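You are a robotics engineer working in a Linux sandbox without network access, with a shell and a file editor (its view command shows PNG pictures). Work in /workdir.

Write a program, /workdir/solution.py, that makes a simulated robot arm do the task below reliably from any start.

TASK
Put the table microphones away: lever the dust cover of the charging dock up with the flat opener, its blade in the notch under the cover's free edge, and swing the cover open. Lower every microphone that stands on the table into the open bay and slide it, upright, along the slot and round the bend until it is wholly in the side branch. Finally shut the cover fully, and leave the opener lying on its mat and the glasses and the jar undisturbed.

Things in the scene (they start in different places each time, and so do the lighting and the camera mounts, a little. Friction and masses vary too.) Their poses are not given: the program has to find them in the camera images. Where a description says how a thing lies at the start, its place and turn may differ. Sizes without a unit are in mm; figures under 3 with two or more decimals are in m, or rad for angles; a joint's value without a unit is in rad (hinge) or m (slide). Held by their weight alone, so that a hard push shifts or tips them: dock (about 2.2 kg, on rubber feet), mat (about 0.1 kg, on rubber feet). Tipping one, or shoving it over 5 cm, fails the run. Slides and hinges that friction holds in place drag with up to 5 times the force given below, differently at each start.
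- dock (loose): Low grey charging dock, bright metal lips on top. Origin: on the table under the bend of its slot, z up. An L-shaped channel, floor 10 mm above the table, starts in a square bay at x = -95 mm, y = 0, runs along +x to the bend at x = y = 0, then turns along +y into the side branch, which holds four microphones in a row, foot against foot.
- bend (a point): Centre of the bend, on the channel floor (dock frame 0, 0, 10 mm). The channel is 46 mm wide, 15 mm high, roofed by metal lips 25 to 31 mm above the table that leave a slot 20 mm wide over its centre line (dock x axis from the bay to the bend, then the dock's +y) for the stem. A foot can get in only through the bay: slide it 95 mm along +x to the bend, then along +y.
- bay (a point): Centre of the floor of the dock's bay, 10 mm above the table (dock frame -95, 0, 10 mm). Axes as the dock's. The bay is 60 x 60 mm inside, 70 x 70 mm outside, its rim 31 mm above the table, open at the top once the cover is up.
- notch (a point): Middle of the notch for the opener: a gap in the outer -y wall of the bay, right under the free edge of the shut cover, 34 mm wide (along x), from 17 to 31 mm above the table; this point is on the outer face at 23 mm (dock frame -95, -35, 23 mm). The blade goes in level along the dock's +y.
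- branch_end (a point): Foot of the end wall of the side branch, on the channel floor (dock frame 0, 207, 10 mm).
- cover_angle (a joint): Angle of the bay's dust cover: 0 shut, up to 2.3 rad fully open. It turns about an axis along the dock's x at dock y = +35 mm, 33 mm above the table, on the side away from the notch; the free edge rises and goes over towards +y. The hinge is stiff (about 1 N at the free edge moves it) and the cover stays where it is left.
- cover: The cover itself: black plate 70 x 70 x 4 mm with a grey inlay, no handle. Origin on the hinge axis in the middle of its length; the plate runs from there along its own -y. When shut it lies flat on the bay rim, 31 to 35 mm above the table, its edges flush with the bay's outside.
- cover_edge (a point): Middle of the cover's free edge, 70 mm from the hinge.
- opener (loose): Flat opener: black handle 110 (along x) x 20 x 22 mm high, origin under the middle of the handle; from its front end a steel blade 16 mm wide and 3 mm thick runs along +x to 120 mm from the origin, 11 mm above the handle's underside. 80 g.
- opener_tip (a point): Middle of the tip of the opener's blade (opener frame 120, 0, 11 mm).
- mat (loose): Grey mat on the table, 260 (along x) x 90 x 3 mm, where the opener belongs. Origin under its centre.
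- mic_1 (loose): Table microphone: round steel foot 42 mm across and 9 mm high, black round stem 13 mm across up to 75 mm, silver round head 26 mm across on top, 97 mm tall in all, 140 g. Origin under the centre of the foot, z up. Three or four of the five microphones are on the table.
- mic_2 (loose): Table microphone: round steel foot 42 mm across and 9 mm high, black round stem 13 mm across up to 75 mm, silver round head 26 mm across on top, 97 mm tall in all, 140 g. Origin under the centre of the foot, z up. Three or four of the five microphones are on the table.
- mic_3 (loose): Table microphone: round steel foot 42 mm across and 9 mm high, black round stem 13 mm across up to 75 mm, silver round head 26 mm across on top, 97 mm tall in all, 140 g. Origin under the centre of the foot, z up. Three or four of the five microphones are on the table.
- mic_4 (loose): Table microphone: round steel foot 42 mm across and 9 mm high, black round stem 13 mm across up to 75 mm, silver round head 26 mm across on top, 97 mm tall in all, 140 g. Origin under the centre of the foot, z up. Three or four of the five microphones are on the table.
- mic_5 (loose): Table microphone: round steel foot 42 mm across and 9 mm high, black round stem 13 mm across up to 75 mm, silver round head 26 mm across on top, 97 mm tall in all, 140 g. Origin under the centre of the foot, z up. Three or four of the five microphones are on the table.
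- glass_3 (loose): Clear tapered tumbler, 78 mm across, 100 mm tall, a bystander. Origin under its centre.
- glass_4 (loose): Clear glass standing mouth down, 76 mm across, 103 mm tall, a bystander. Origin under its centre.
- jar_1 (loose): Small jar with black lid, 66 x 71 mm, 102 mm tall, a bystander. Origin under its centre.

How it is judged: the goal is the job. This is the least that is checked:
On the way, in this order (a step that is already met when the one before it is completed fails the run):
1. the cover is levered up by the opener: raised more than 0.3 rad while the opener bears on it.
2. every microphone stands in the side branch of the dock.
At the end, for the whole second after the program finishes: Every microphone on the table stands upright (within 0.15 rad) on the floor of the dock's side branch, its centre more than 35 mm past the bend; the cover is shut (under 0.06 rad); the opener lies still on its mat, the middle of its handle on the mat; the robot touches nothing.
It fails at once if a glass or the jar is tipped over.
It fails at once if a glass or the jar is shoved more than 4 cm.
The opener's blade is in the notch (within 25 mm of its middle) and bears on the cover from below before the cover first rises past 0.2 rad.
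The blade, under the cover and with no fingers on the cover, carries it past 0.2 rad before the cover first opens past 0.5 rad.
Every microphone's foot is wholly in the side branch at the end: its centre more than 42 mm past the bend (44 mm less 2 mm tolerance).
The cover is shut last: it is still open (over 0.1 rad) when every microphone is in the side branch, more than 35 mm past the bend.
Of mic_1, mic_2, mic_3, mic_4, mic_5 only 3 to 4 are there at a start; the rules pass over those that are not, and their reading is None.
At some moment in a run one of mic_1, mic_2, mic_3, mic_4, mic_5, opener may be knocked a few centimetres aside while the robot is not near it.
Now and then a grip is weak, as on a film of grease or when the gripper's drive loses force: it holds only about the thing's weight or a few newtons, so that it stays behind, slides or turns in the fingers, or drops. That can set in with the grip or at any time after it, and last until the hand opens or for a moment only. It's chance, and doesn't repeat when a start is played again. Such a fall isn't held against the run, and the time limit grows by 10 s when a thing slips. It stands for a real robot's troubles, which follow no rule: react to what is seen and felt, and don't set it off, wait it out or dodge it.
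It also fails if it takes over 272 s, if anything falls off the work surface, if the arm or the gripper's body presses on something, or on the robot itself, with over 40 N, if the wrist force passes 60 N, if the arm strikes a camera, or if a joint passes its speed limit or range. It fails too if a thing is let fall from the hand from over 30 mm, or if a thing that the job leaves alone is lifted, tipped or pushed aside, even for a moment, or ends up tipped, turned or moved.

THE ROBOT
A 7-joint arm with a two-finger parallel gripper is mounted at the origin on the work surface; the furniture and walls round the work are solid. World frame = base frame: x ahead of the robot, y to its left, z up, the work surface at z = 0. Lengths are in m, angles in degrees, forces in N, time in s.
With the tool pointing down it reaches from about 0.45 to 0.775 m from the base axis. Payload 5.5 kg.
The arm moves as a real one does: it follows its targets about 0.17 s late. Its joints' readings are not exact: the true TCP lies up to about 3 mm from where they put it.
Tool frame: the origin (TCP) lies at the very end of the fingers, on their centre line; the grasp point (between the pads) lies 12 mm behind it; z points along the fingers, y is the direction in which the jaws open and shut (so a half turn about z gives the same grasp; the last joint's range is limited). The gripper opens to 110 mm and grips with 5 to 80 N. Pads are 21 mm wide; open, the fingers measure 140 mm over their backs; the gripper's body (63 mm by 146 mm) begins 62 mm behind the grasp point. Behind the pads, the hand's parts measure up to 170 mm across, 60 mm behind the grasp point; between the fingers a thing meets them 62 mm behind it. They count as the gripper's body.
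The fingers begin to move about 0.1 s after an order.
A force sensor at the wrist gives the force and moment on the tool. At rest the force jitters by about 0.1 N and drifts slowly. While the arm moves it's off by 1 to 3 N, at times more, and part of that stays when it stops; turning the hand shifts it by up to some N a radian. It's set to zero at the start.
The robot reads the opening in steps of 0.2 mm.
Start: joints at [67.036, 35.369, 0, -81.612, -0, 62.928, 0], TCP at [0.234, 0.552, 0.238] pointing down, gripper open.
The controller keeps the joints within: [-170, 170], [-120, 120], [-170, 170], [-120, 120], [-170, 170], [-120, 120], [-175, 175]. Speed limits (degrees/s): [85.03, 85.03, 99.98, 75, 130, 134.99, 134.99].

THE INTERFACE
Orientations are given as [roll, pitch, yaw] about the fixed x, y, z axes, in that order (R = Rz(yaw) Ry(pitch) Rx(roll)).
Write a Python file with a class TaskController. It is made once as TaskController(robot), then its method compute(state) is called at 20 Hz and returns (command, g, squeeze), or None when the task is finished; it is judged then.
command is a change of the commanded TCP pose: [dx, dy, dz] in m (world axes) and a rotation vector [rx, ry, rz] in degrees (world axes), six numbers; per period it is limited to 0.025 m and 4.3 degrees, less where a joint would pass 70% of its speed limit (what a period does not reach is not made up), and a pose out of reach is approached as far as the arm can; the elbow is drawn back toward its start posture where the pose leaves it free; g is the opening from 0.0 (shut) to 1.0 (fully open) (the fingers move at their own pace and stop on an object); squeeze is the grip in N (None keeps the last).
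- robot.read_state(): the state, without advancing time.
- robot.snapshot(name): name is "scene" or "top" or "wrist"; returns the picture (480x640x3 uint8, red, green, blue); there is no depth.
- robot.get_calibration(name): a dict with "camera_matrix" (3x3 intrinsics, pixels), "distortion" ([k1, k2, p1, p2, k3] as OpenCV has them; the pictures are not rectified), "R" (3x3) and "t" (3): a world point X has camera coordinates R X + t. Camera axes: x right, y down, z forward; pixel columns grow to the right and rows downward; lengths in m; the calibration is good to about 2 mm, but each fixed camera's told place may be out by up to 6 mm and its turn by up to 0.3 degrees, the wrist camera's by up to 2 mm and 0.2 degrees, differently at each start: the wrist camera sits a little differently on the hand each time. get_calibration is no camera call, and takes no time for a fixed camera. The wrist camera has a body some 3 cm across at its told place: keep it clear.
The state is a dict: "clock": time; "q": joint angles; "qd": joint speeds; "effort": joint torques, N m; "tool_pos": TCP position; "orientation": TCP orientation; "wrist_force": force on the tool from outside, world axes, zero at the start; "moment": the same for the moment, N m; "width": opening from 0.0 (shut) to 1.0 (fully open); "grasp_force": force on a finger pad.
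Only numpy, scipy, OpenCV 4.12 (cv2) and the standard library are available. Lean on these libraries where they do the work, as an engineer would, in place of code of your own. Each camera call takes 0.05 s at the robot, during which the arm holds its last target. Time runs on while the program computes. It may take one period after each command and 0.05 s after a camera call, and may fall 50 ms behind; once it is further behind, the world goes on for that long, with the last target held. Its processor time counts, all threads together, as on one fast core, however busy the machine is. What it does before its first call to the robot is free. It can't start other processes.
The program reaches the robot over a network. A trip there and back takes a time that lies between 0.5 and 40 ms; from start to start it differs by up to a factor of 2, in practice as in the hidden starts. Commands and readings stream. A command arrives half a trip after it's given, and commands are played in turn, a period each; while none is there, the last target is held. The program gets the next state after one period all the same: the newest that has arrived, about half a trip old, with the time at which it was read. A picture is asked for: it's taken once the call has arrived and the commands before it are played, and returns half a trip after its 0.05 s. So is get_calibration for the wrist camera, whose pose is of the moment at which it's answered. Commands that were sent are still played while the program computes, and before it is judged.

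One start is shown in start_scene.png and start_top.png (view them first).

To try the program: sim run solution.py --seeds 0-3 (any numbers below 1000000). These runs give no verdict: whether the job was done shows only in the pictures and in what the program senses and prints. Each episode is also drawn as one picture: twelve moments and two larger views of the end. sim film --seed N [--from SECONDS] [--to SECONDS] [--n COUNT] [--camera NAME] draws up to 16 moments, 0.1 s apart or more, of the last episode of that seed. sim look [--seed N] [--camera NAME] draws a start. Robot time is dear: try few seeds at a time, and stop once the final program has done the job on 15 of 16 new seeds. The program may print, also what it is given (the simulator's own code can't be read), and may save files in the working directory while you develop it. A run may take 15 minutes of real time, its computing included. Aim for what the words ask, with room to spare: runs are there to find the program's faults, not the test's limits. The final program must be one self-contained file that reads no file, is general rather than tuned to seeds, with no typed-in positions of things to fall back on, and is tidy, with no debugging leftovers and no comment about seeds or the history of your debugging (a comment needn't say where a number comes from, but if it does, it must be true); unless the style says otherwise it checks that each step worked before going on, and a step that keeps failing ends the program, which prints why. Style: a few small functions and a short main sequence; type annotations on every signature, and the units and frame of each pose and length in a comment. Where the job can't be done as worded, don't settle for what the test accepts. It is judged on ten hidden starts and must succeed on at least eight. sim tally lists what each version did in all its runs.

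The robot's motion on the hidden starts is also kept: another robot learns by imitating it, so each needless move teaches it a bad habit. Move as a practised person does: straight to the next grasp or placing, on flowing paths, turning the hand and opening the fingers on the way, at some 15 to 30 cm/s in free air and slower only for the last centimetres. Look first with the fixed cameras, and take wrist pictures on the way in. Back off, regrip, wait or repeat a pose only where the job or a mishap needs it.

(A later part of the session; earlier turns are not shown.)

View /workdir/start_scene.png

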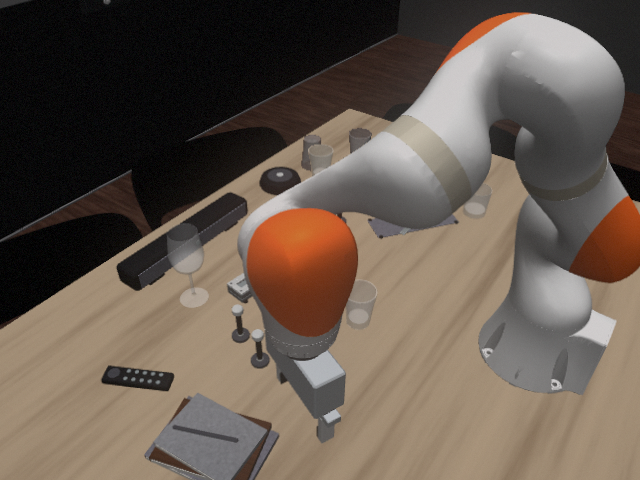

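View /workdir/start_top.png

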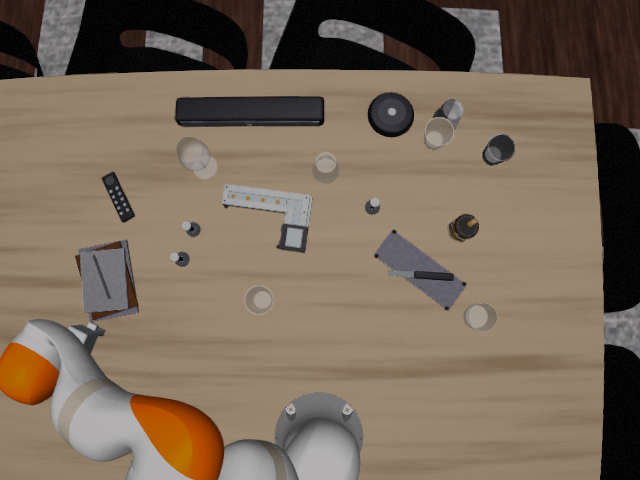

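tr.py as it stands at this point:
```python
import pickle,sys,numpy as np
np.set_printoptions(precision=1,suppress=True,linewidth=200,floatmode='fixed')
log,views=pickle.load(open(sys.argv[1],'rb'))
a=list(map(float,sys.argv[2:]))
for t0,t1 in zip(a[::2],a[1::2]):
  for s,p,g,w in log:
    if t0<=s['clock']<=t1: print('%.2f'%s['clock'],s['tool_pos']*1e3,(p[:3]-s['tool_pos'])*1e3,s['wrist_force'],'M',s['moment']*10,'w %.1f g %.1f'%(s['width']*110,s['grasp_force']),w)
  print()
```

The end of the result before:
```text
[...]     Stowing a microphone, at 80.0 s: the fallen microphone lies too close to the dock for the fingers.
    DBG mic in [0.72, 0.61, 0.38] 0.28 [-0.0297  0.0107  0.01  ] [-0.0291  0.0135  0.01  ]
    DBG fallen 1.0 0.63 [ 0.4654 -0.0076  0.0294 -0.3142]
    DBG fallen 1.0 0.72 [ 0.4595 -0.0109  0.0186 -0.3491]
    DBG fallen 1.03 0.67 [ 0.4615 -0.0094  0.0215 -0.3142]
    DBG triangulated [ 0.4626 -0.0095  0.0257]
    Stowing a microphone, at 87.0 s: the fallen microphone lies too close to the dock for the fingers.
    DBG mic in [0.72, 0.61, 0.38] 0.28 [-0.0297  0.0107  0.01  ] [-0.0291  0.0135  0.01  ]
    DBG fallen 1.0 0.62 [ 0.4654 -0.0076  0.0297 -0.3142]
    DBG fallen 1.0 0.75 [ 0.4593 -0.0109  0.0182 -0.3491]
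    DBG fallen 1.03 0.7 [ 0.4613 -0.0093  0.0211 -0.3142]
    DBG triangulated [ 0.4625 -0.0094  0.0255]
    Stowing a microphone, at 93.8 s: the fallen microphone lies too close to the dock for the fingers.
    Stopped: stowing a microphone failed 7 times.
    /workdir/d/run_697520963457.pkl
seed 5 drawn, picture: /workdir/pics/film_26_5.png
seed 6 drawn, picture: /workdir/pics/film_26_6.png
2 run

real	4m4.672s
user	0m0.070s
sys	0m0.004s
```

```bash
cd /workdir; python3 tr.py d/run_697520963457.pkl 21.3 23.6; python3 show.py d/run_697520963457.pkl 20 60
```

View /workdir/m.png

```bash
cd /workdir; sim film --seed 5 --from 58.6 --to 61.0 --n 6 --camera wrist
```

```text
21.34 [ 578.4 -265.7  156.2] [ 31.7 -11.5   4.2] [-0.8  1.0  0.7] M [0.1 0.2 0.1] w 50.1 g 0.0 attempt/stow_mic/find_mic/move
21.39 [ 587.2 -268.9  157.5] [ 31.0 -11.3   3.9] [0.2 1.0 0.5] M [0.0 0.2 0.1] w 50.1 g 0.0 attempt/stow_mic/find_mic/move
21.44 [ 595.8 -272.0  158.6] [ 30.3 -11.0   3.8] [0.1 0.7 0.9] M [0.1 0.3 0.3] w 50.1 g 0.0 attempt/stow_mic/find_mic/move
21.49 [ 604.3 -275.0  159.6] [ 29.3 -10.7   3.5] [-0.7  0.5  0.4] M [0.2 0.4 0.3] w 50.1 g 0.0 attempt/stow_mic/find_mic/move
21.54 [ 612.6 -278.0  160.7] [ 27.3 -10.0   1.4] [-0.8  0.2  0.3] M [0.0 0.1 0.2] w 50.1 g 0.0 attempt/stow_mic/find_mic/move
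21.59 [ 620.6 -280.9  161.6] [23.7 -8.6 -2.9] [-0.6 -0.5  0.8] M [-0.1 -0.0  0.2] w 50.1 g 0.0 attempt/stow_mic/find_mic/move
21.64 [ 628.1 -283.6  162.0] [19.1 -7.0 -9.4] [-0.4  0.1  1.5] M [-0.2 -0.2  0.3] w 50.1 g 0.0 attempt/stow_mic/find_mic/move
21.69 [ 634.6 -286.0  161.3] [ 13.7  -5.0 -17.6] [0.1 0.7 2.7] M [-0.1 -0.3  0.3] w 50.1 g 0.0 attempt/stow_mic/find_mic/move
21.74 [ 639.8 -287.9  158.8] [  8.5  -3.1 -23.9] [-0.5 -0.2  3.0] M [-0.2 -0.3  0.4] w 50.1 g 0.0 attempt/stow_mic/find_mic/move
21.79 [ 643.6 -289.3  154.1] [  4.7  -1.7 -26.1] [0.4 0.2 2.4] M [-0.3 -0.6  0.4] w 50.1 g 0.0 attempt/stow_mic/find_mic/move
21.93 [ 647.3 -290.7  136.4] [  0.8  -0.1 -14.7] [-1.4  1.1 -2.0] M [0.1 0.4 0.3] w 50.1 g 0.0 attempt/stow_mic/grip_mic/move
21.98 [ 647.7 -290.7  132.2] [  0.4   0.3 -18.3] [-1.2  0.8 -0.7] M [0.1 0.3 0.2] w 50.1 g 0.0 attempt/stow_mic/grip_mic/move
22.02 [ 648.0 -290.8  128.7] [ -0.1   0.7 -22.3] [-1.4  0.1  1.8] M [-0.0  0.3  0.3] w 50.1 g 0.0 attempt/stow_mic/grip_mic/move
22.07 [ 648.2 -290.8  123.8] [ -0.3   0.8 -24.3] [-1.8  0.5  1.4] M [0.2 0.5 0.1] w 50.1 g 0.0 attempt/stow_mic/grip_mic/move
22.12 [ 648.2 -290.6  117.8] [ -0.3   0.7 -24.3] [-2.1 -0.4  0.5] M [-0.0  0.6  0.3] w 50.1 g 0.0 attempt/stow_mic/grip_mic/move
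22.18 [ 648.1 -290.4  111.1] [ -0.2   0.4 -23.1] [-1.6  0.5  0.0] M [0.2 0.5 0.2] w 50.1 g 0.0 attempt/stow_mic/grip_mic/move
22.23 [ 648.0 -290.2  104.5] [ -0.2   0.3 -21.9] [-1.7  0.3  0.1] M [0.2 0.6 0.3] w 50.1 g 0.0 attempt/stow_mic/grip_mic/move
22.27 [ 648.0 -290.1   98.2] [ -0.1   0.1 -19.7] [-2.5  0.1  0.2] M [0.2 0.5 0.3] w 50.1 g 0.0 attempt/stow_mic/grip_mic/move
22.32 [ 647.9 -290.0   92.3] [ -0.1   0.1 -16.2] [-2.8  0.7 -0.2] M [0.2 0.5 0.1] w 50.1 g 0.0 attempt/stow_mic/grip_mic/move
22.38 [ 647.9 -290.0   87.0] [ -0.0   0.0 -11.8] [-1.4 -0.3 -1.1] M [0.0 0.4 0.3] w 50.1 g 0.0 attempt/stow_mic/grip_mic/move
22.43 [ 647.8 -289.9   82.6] [ 0.0 -0.0 -7.4] [-1.3  0.3 -1.3] M [0.1 0.4 0.2] w 50.1 g 0.0 attempt/stow_mic/grip_mic/grip/wait
22.48 [ 647.8 -289.9   79.4] [ 0.1 -0.0 -4.2] [-1.4  0.9 -1.4] M [0.1 0.4 0.3] w 50.1 g 0.0 attempt/stow_mic/grip_mic/grip/wait
22.52 [ 647.8 -289.9   77.4] [ 0.1 -0.1 -2.2] [-1.9  0.9 -0.7] M [0.2 0.5 0.3] w 50.1 g 0.0 attempt/stow_mic/grip_mic/grip/wait
22.57 [ 647.8 -289.9   76.3] [ 0.1 -0.0 -1.1] [-1.7  0.4 -0.5] M [0.1 0.4 0.2] w 50.1 g 0.0 attempt/stow_mic/grip_mic/grip/wait
22.62 [ 647.8 -289.9   75.8] [ 0.1 -0.0 -0.6] [-1.7  0.5 -0.6] M [0.1 0.3 0.3] w 50.1 g 0.0 attempt/stow_mic/grip_mic/grip/wait
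22.68 [ 647.8 -289.9   75.5] [ 0.0 -0.0 -0.3] [-1.5  0.8 -0.4] M [0.1 0.3 0.2] w 47.0 g 0.0 attempt/stow_mic/grip_mic/grip/wait
22.73 [ 647.9 -289.9   75.4] [ 0.0 -0.0 -0.1] [-1.6  0.7 -0.4] M [0.1 0.3 0.2] w 33.0 g 0.0 attempt/stow_mic/grip_mic/grip/wait
22.77 [ 647.9 -289.9   75.3] [ 0.0 -0.0 -0.1] [-1.4  0.5 -0.0] M [ 0.1 -0.1  0.2] w 24.6 g 30.0 attempt/stow_mic/grip_mic/grip/wait
22.82 [ 647.9 -289.9   75.3] [-0.0  0.0 -0.1] [-1.8  0.7  0.7] M [0.2 0.5 0.2] w 24.6 g 30.0 attempt/stow_mic/grip_mic/grip/wait
22.88 [ 647.9 -289.9   75.3] [-0.0  0.0  0.9] [-1.9  0.6  0.9] M [0.2 0.6 0.2] w 24.6 g 30.0 attempt/stow_mic/carry_to_bay/move
22.93 [ 647.9 -289.9   75.3] [-0.0  0.0  3.9] [-1.8  0.7  0.2] M [0.1 0.4 0.2] w 24.6 g 30.0 attempt/stow_mic/carry_to_bay/move
22.98 [ 647.8 -289.9   75.5] [ 0.1 -0.0  8.6] [-1.7  0.8 -1.5] M [0.1 0.9 0.2] w 25.3 g 7.1 attempt/stow_mic/carry_to_bay/move
23.02 [ 647.8 -289.9   76.5] [ 0.1 -0.0 14.6] [-1.9  0.2 -1.5] M [0.1 0.8 0.2] w 25.5 g 4.0 attempt/stow_mic/carry_to_bay/move
23.07 [ 647.7 -289.9   78.8] [ 0.1 -0.1 21.2] [-1.5  0.0 -1.7] M [0.2 0.3 0.2] w 25.5 g 3.8 attempt/stow_mic/carry_to_bay/move
23.12 [ 647.7 -289.9   82.7] [ 0.2 -0.1 28.1] [-1.8  0.4 -2.5] M [-0.0  0.4  0.2] w 25.3 g 3.7 attempt/stow_mic/carry_to_bay/move
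23.18 [ 647.7 -289.9   88.4] [ 0.2 -0.1 35.2] [-2.0 -0.5 -2.5] M [0.1 0.4 0.2] w 25.3 g 3.7 attempt/stow_mic/carry_to_bay/move
23.23 [ 647.8 -289.9   96.0] [ 0.1 -0.1 41.5] [-1.8 -0.3  3.2] M [0.1 1.8 0.3] w 18.0 g 3.9 attempt/stow_mic/carry_to_bay/move
23.27 [ 647.8 -289.9  105.6] [ 0.0 -0.0 45.8] [-1.1  0.7 -2.7] M [0.0 0.3 0.3] w 6.6 g 0.0 attempt/stow_mic/carry_to_bay/move
23.32 [ 647.9 -290.0  116.8] [-0.0  0.0 34.6] [-1.0  1.0 -1.0] M [0.0 0.4 0.2] w 2.3 g 0.0 attempt/stow_mic/carry_to_bay/move/halt/wait
23.38 [ 648.0 -290.0  129.0] [-0.1  0.1 22.4] [-2.4  0.8  2.5] M [0.1 0.4 0.1] w 0.7 g 0.0 attempt/stow_mic/carry_to_bay/move/halt/wait
23.43 [ 648.3 -290.2  139.1] [-0.4  0.2 12.3] [-1.6  0.2  3.5] M [0.0 0.3 0.2] w 0.5 g 0.0 attempt/stow_mic/carry_to_bay/move/halt/wait
23.48 [ 648.4 -290.2  145.1] [-0.5  0.2  6.3] [-1.5  0.7  3.1] M [-0.0  0.4  0.3] w 0.5 g 0.0 attempt/stow_mic/carry_to_bay/move/halt/wait
23.52 [ 648.2 -290.1  148.2] [-0.3  0.2  3.2] [-1.6  0.4  1.5] M [0.0 0.3 0.3] w 0.5 g 0.0 attempt/recover_mic/let_go/release/wait
23.57 [ 648.1 -290.0  149.8] [-0.2  0.1  1.6] [-1.4  0.6  1.2] M [0.3 0.5 0.3] w 0.5 g 0.0 attempt/recover_mic/let_go/release/wait
```

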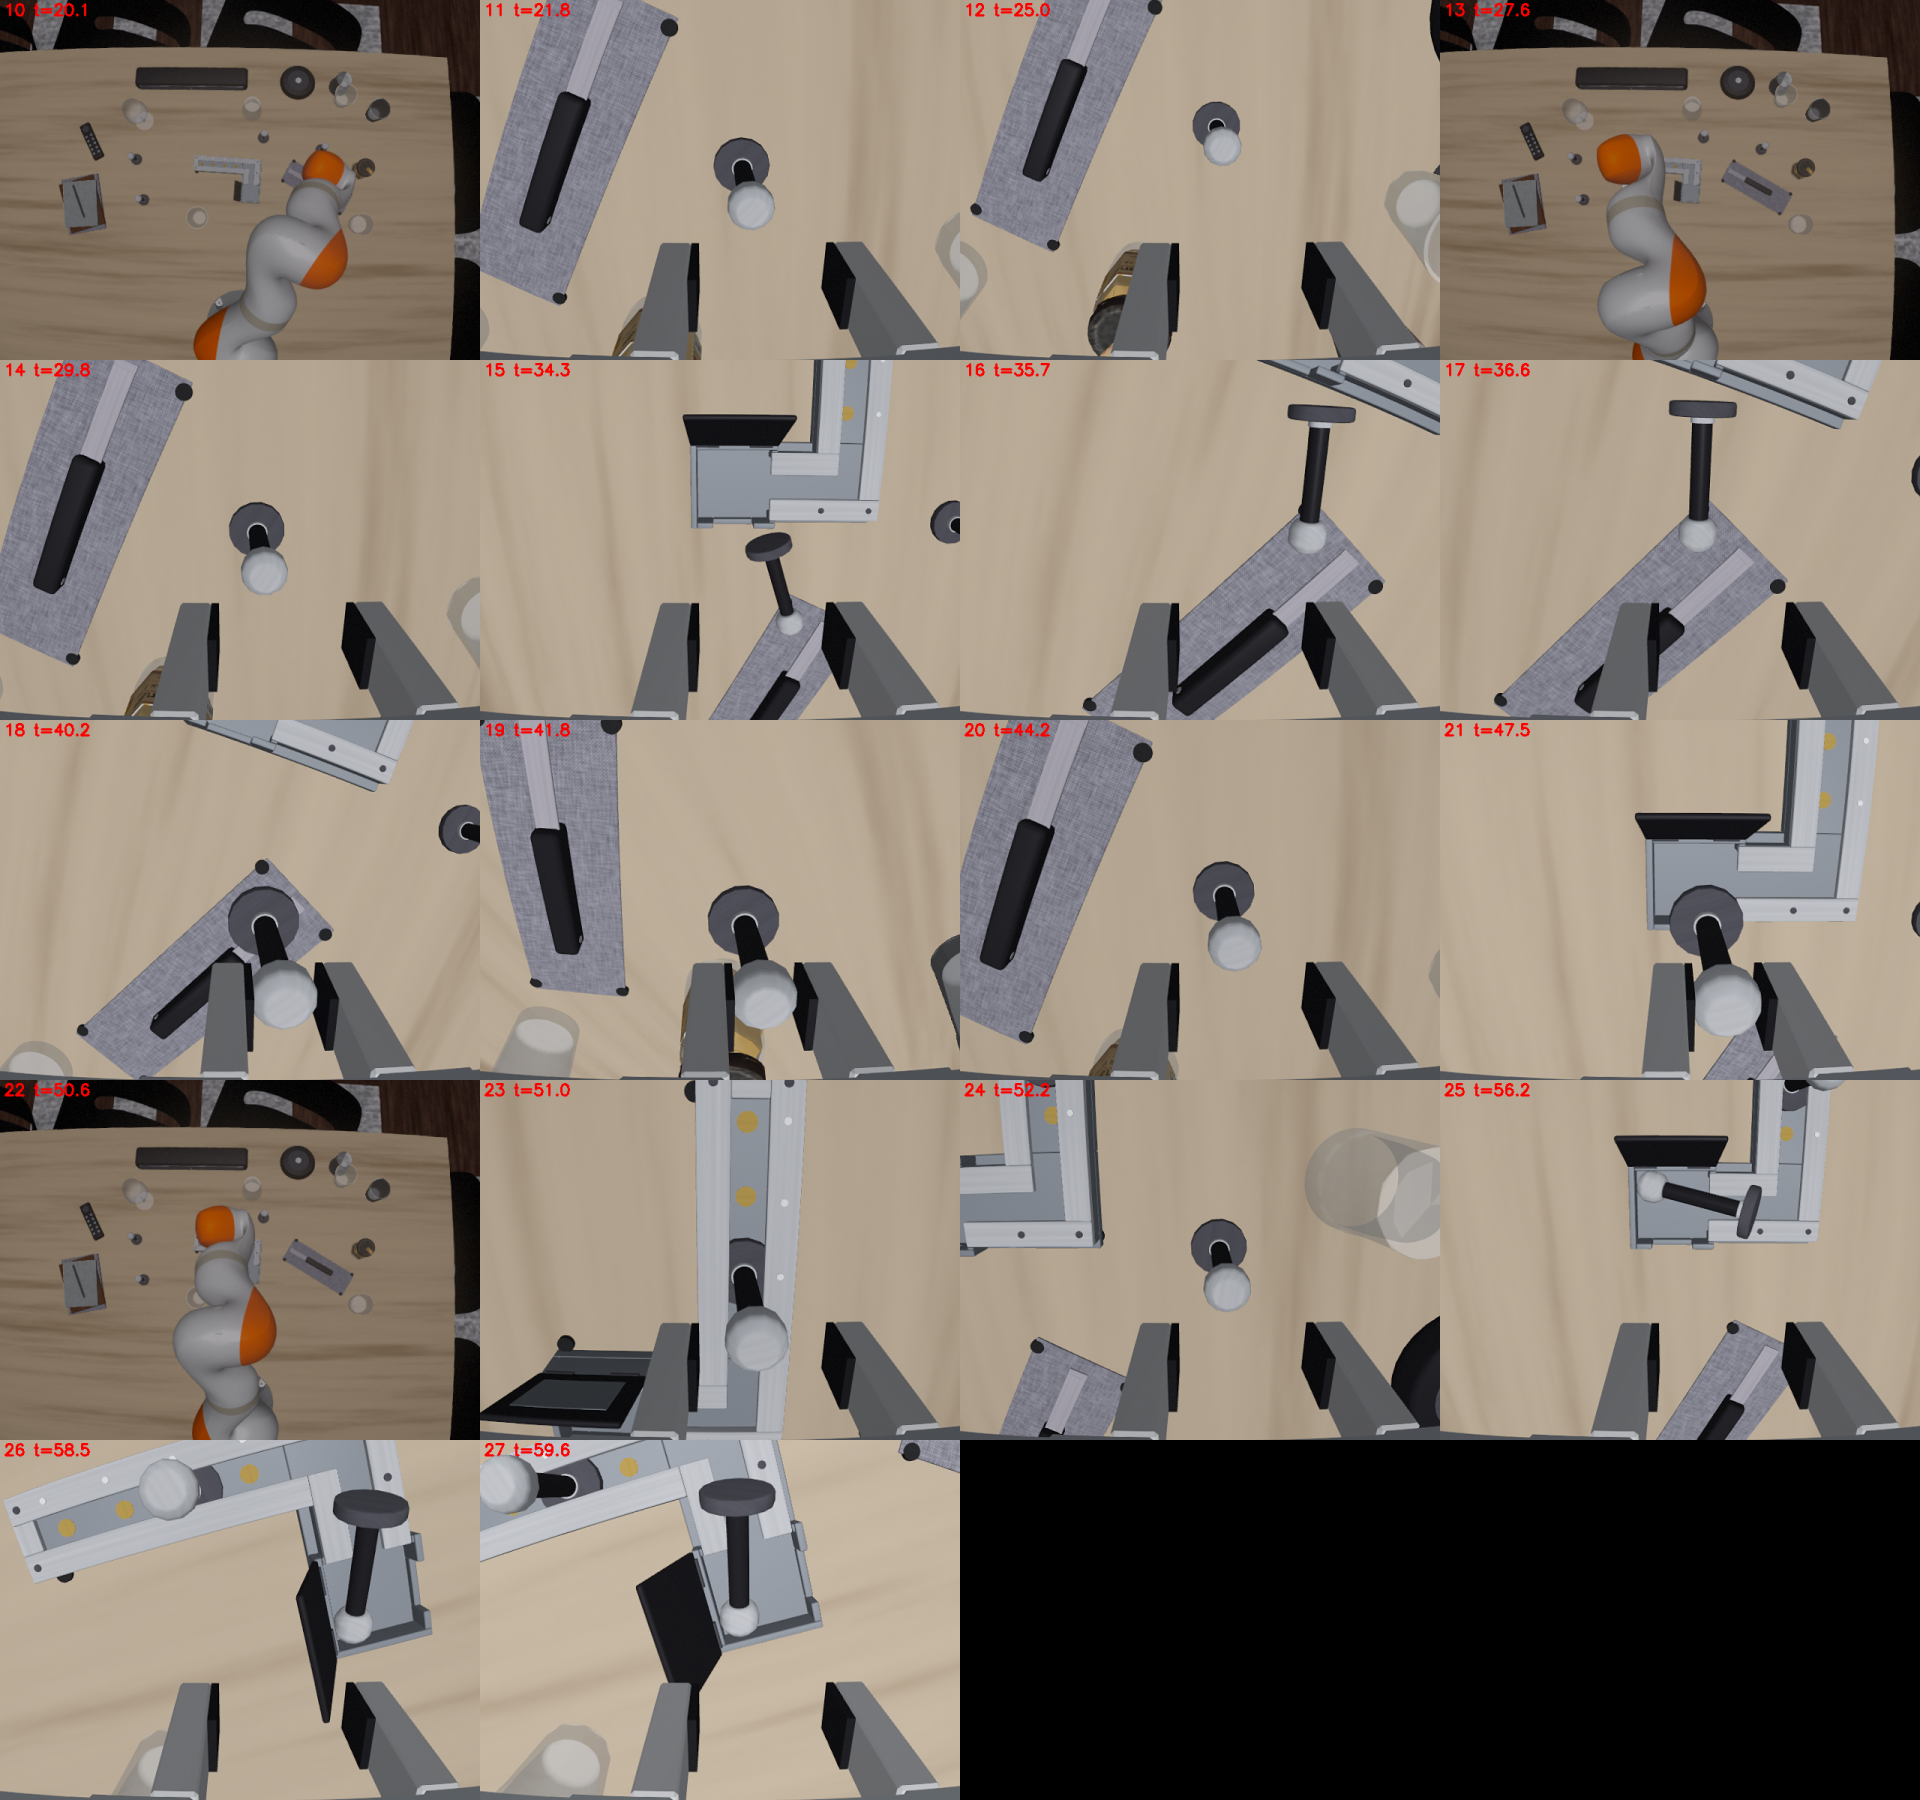

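```text
picture: /workdir/pics/part_1_5.png
```

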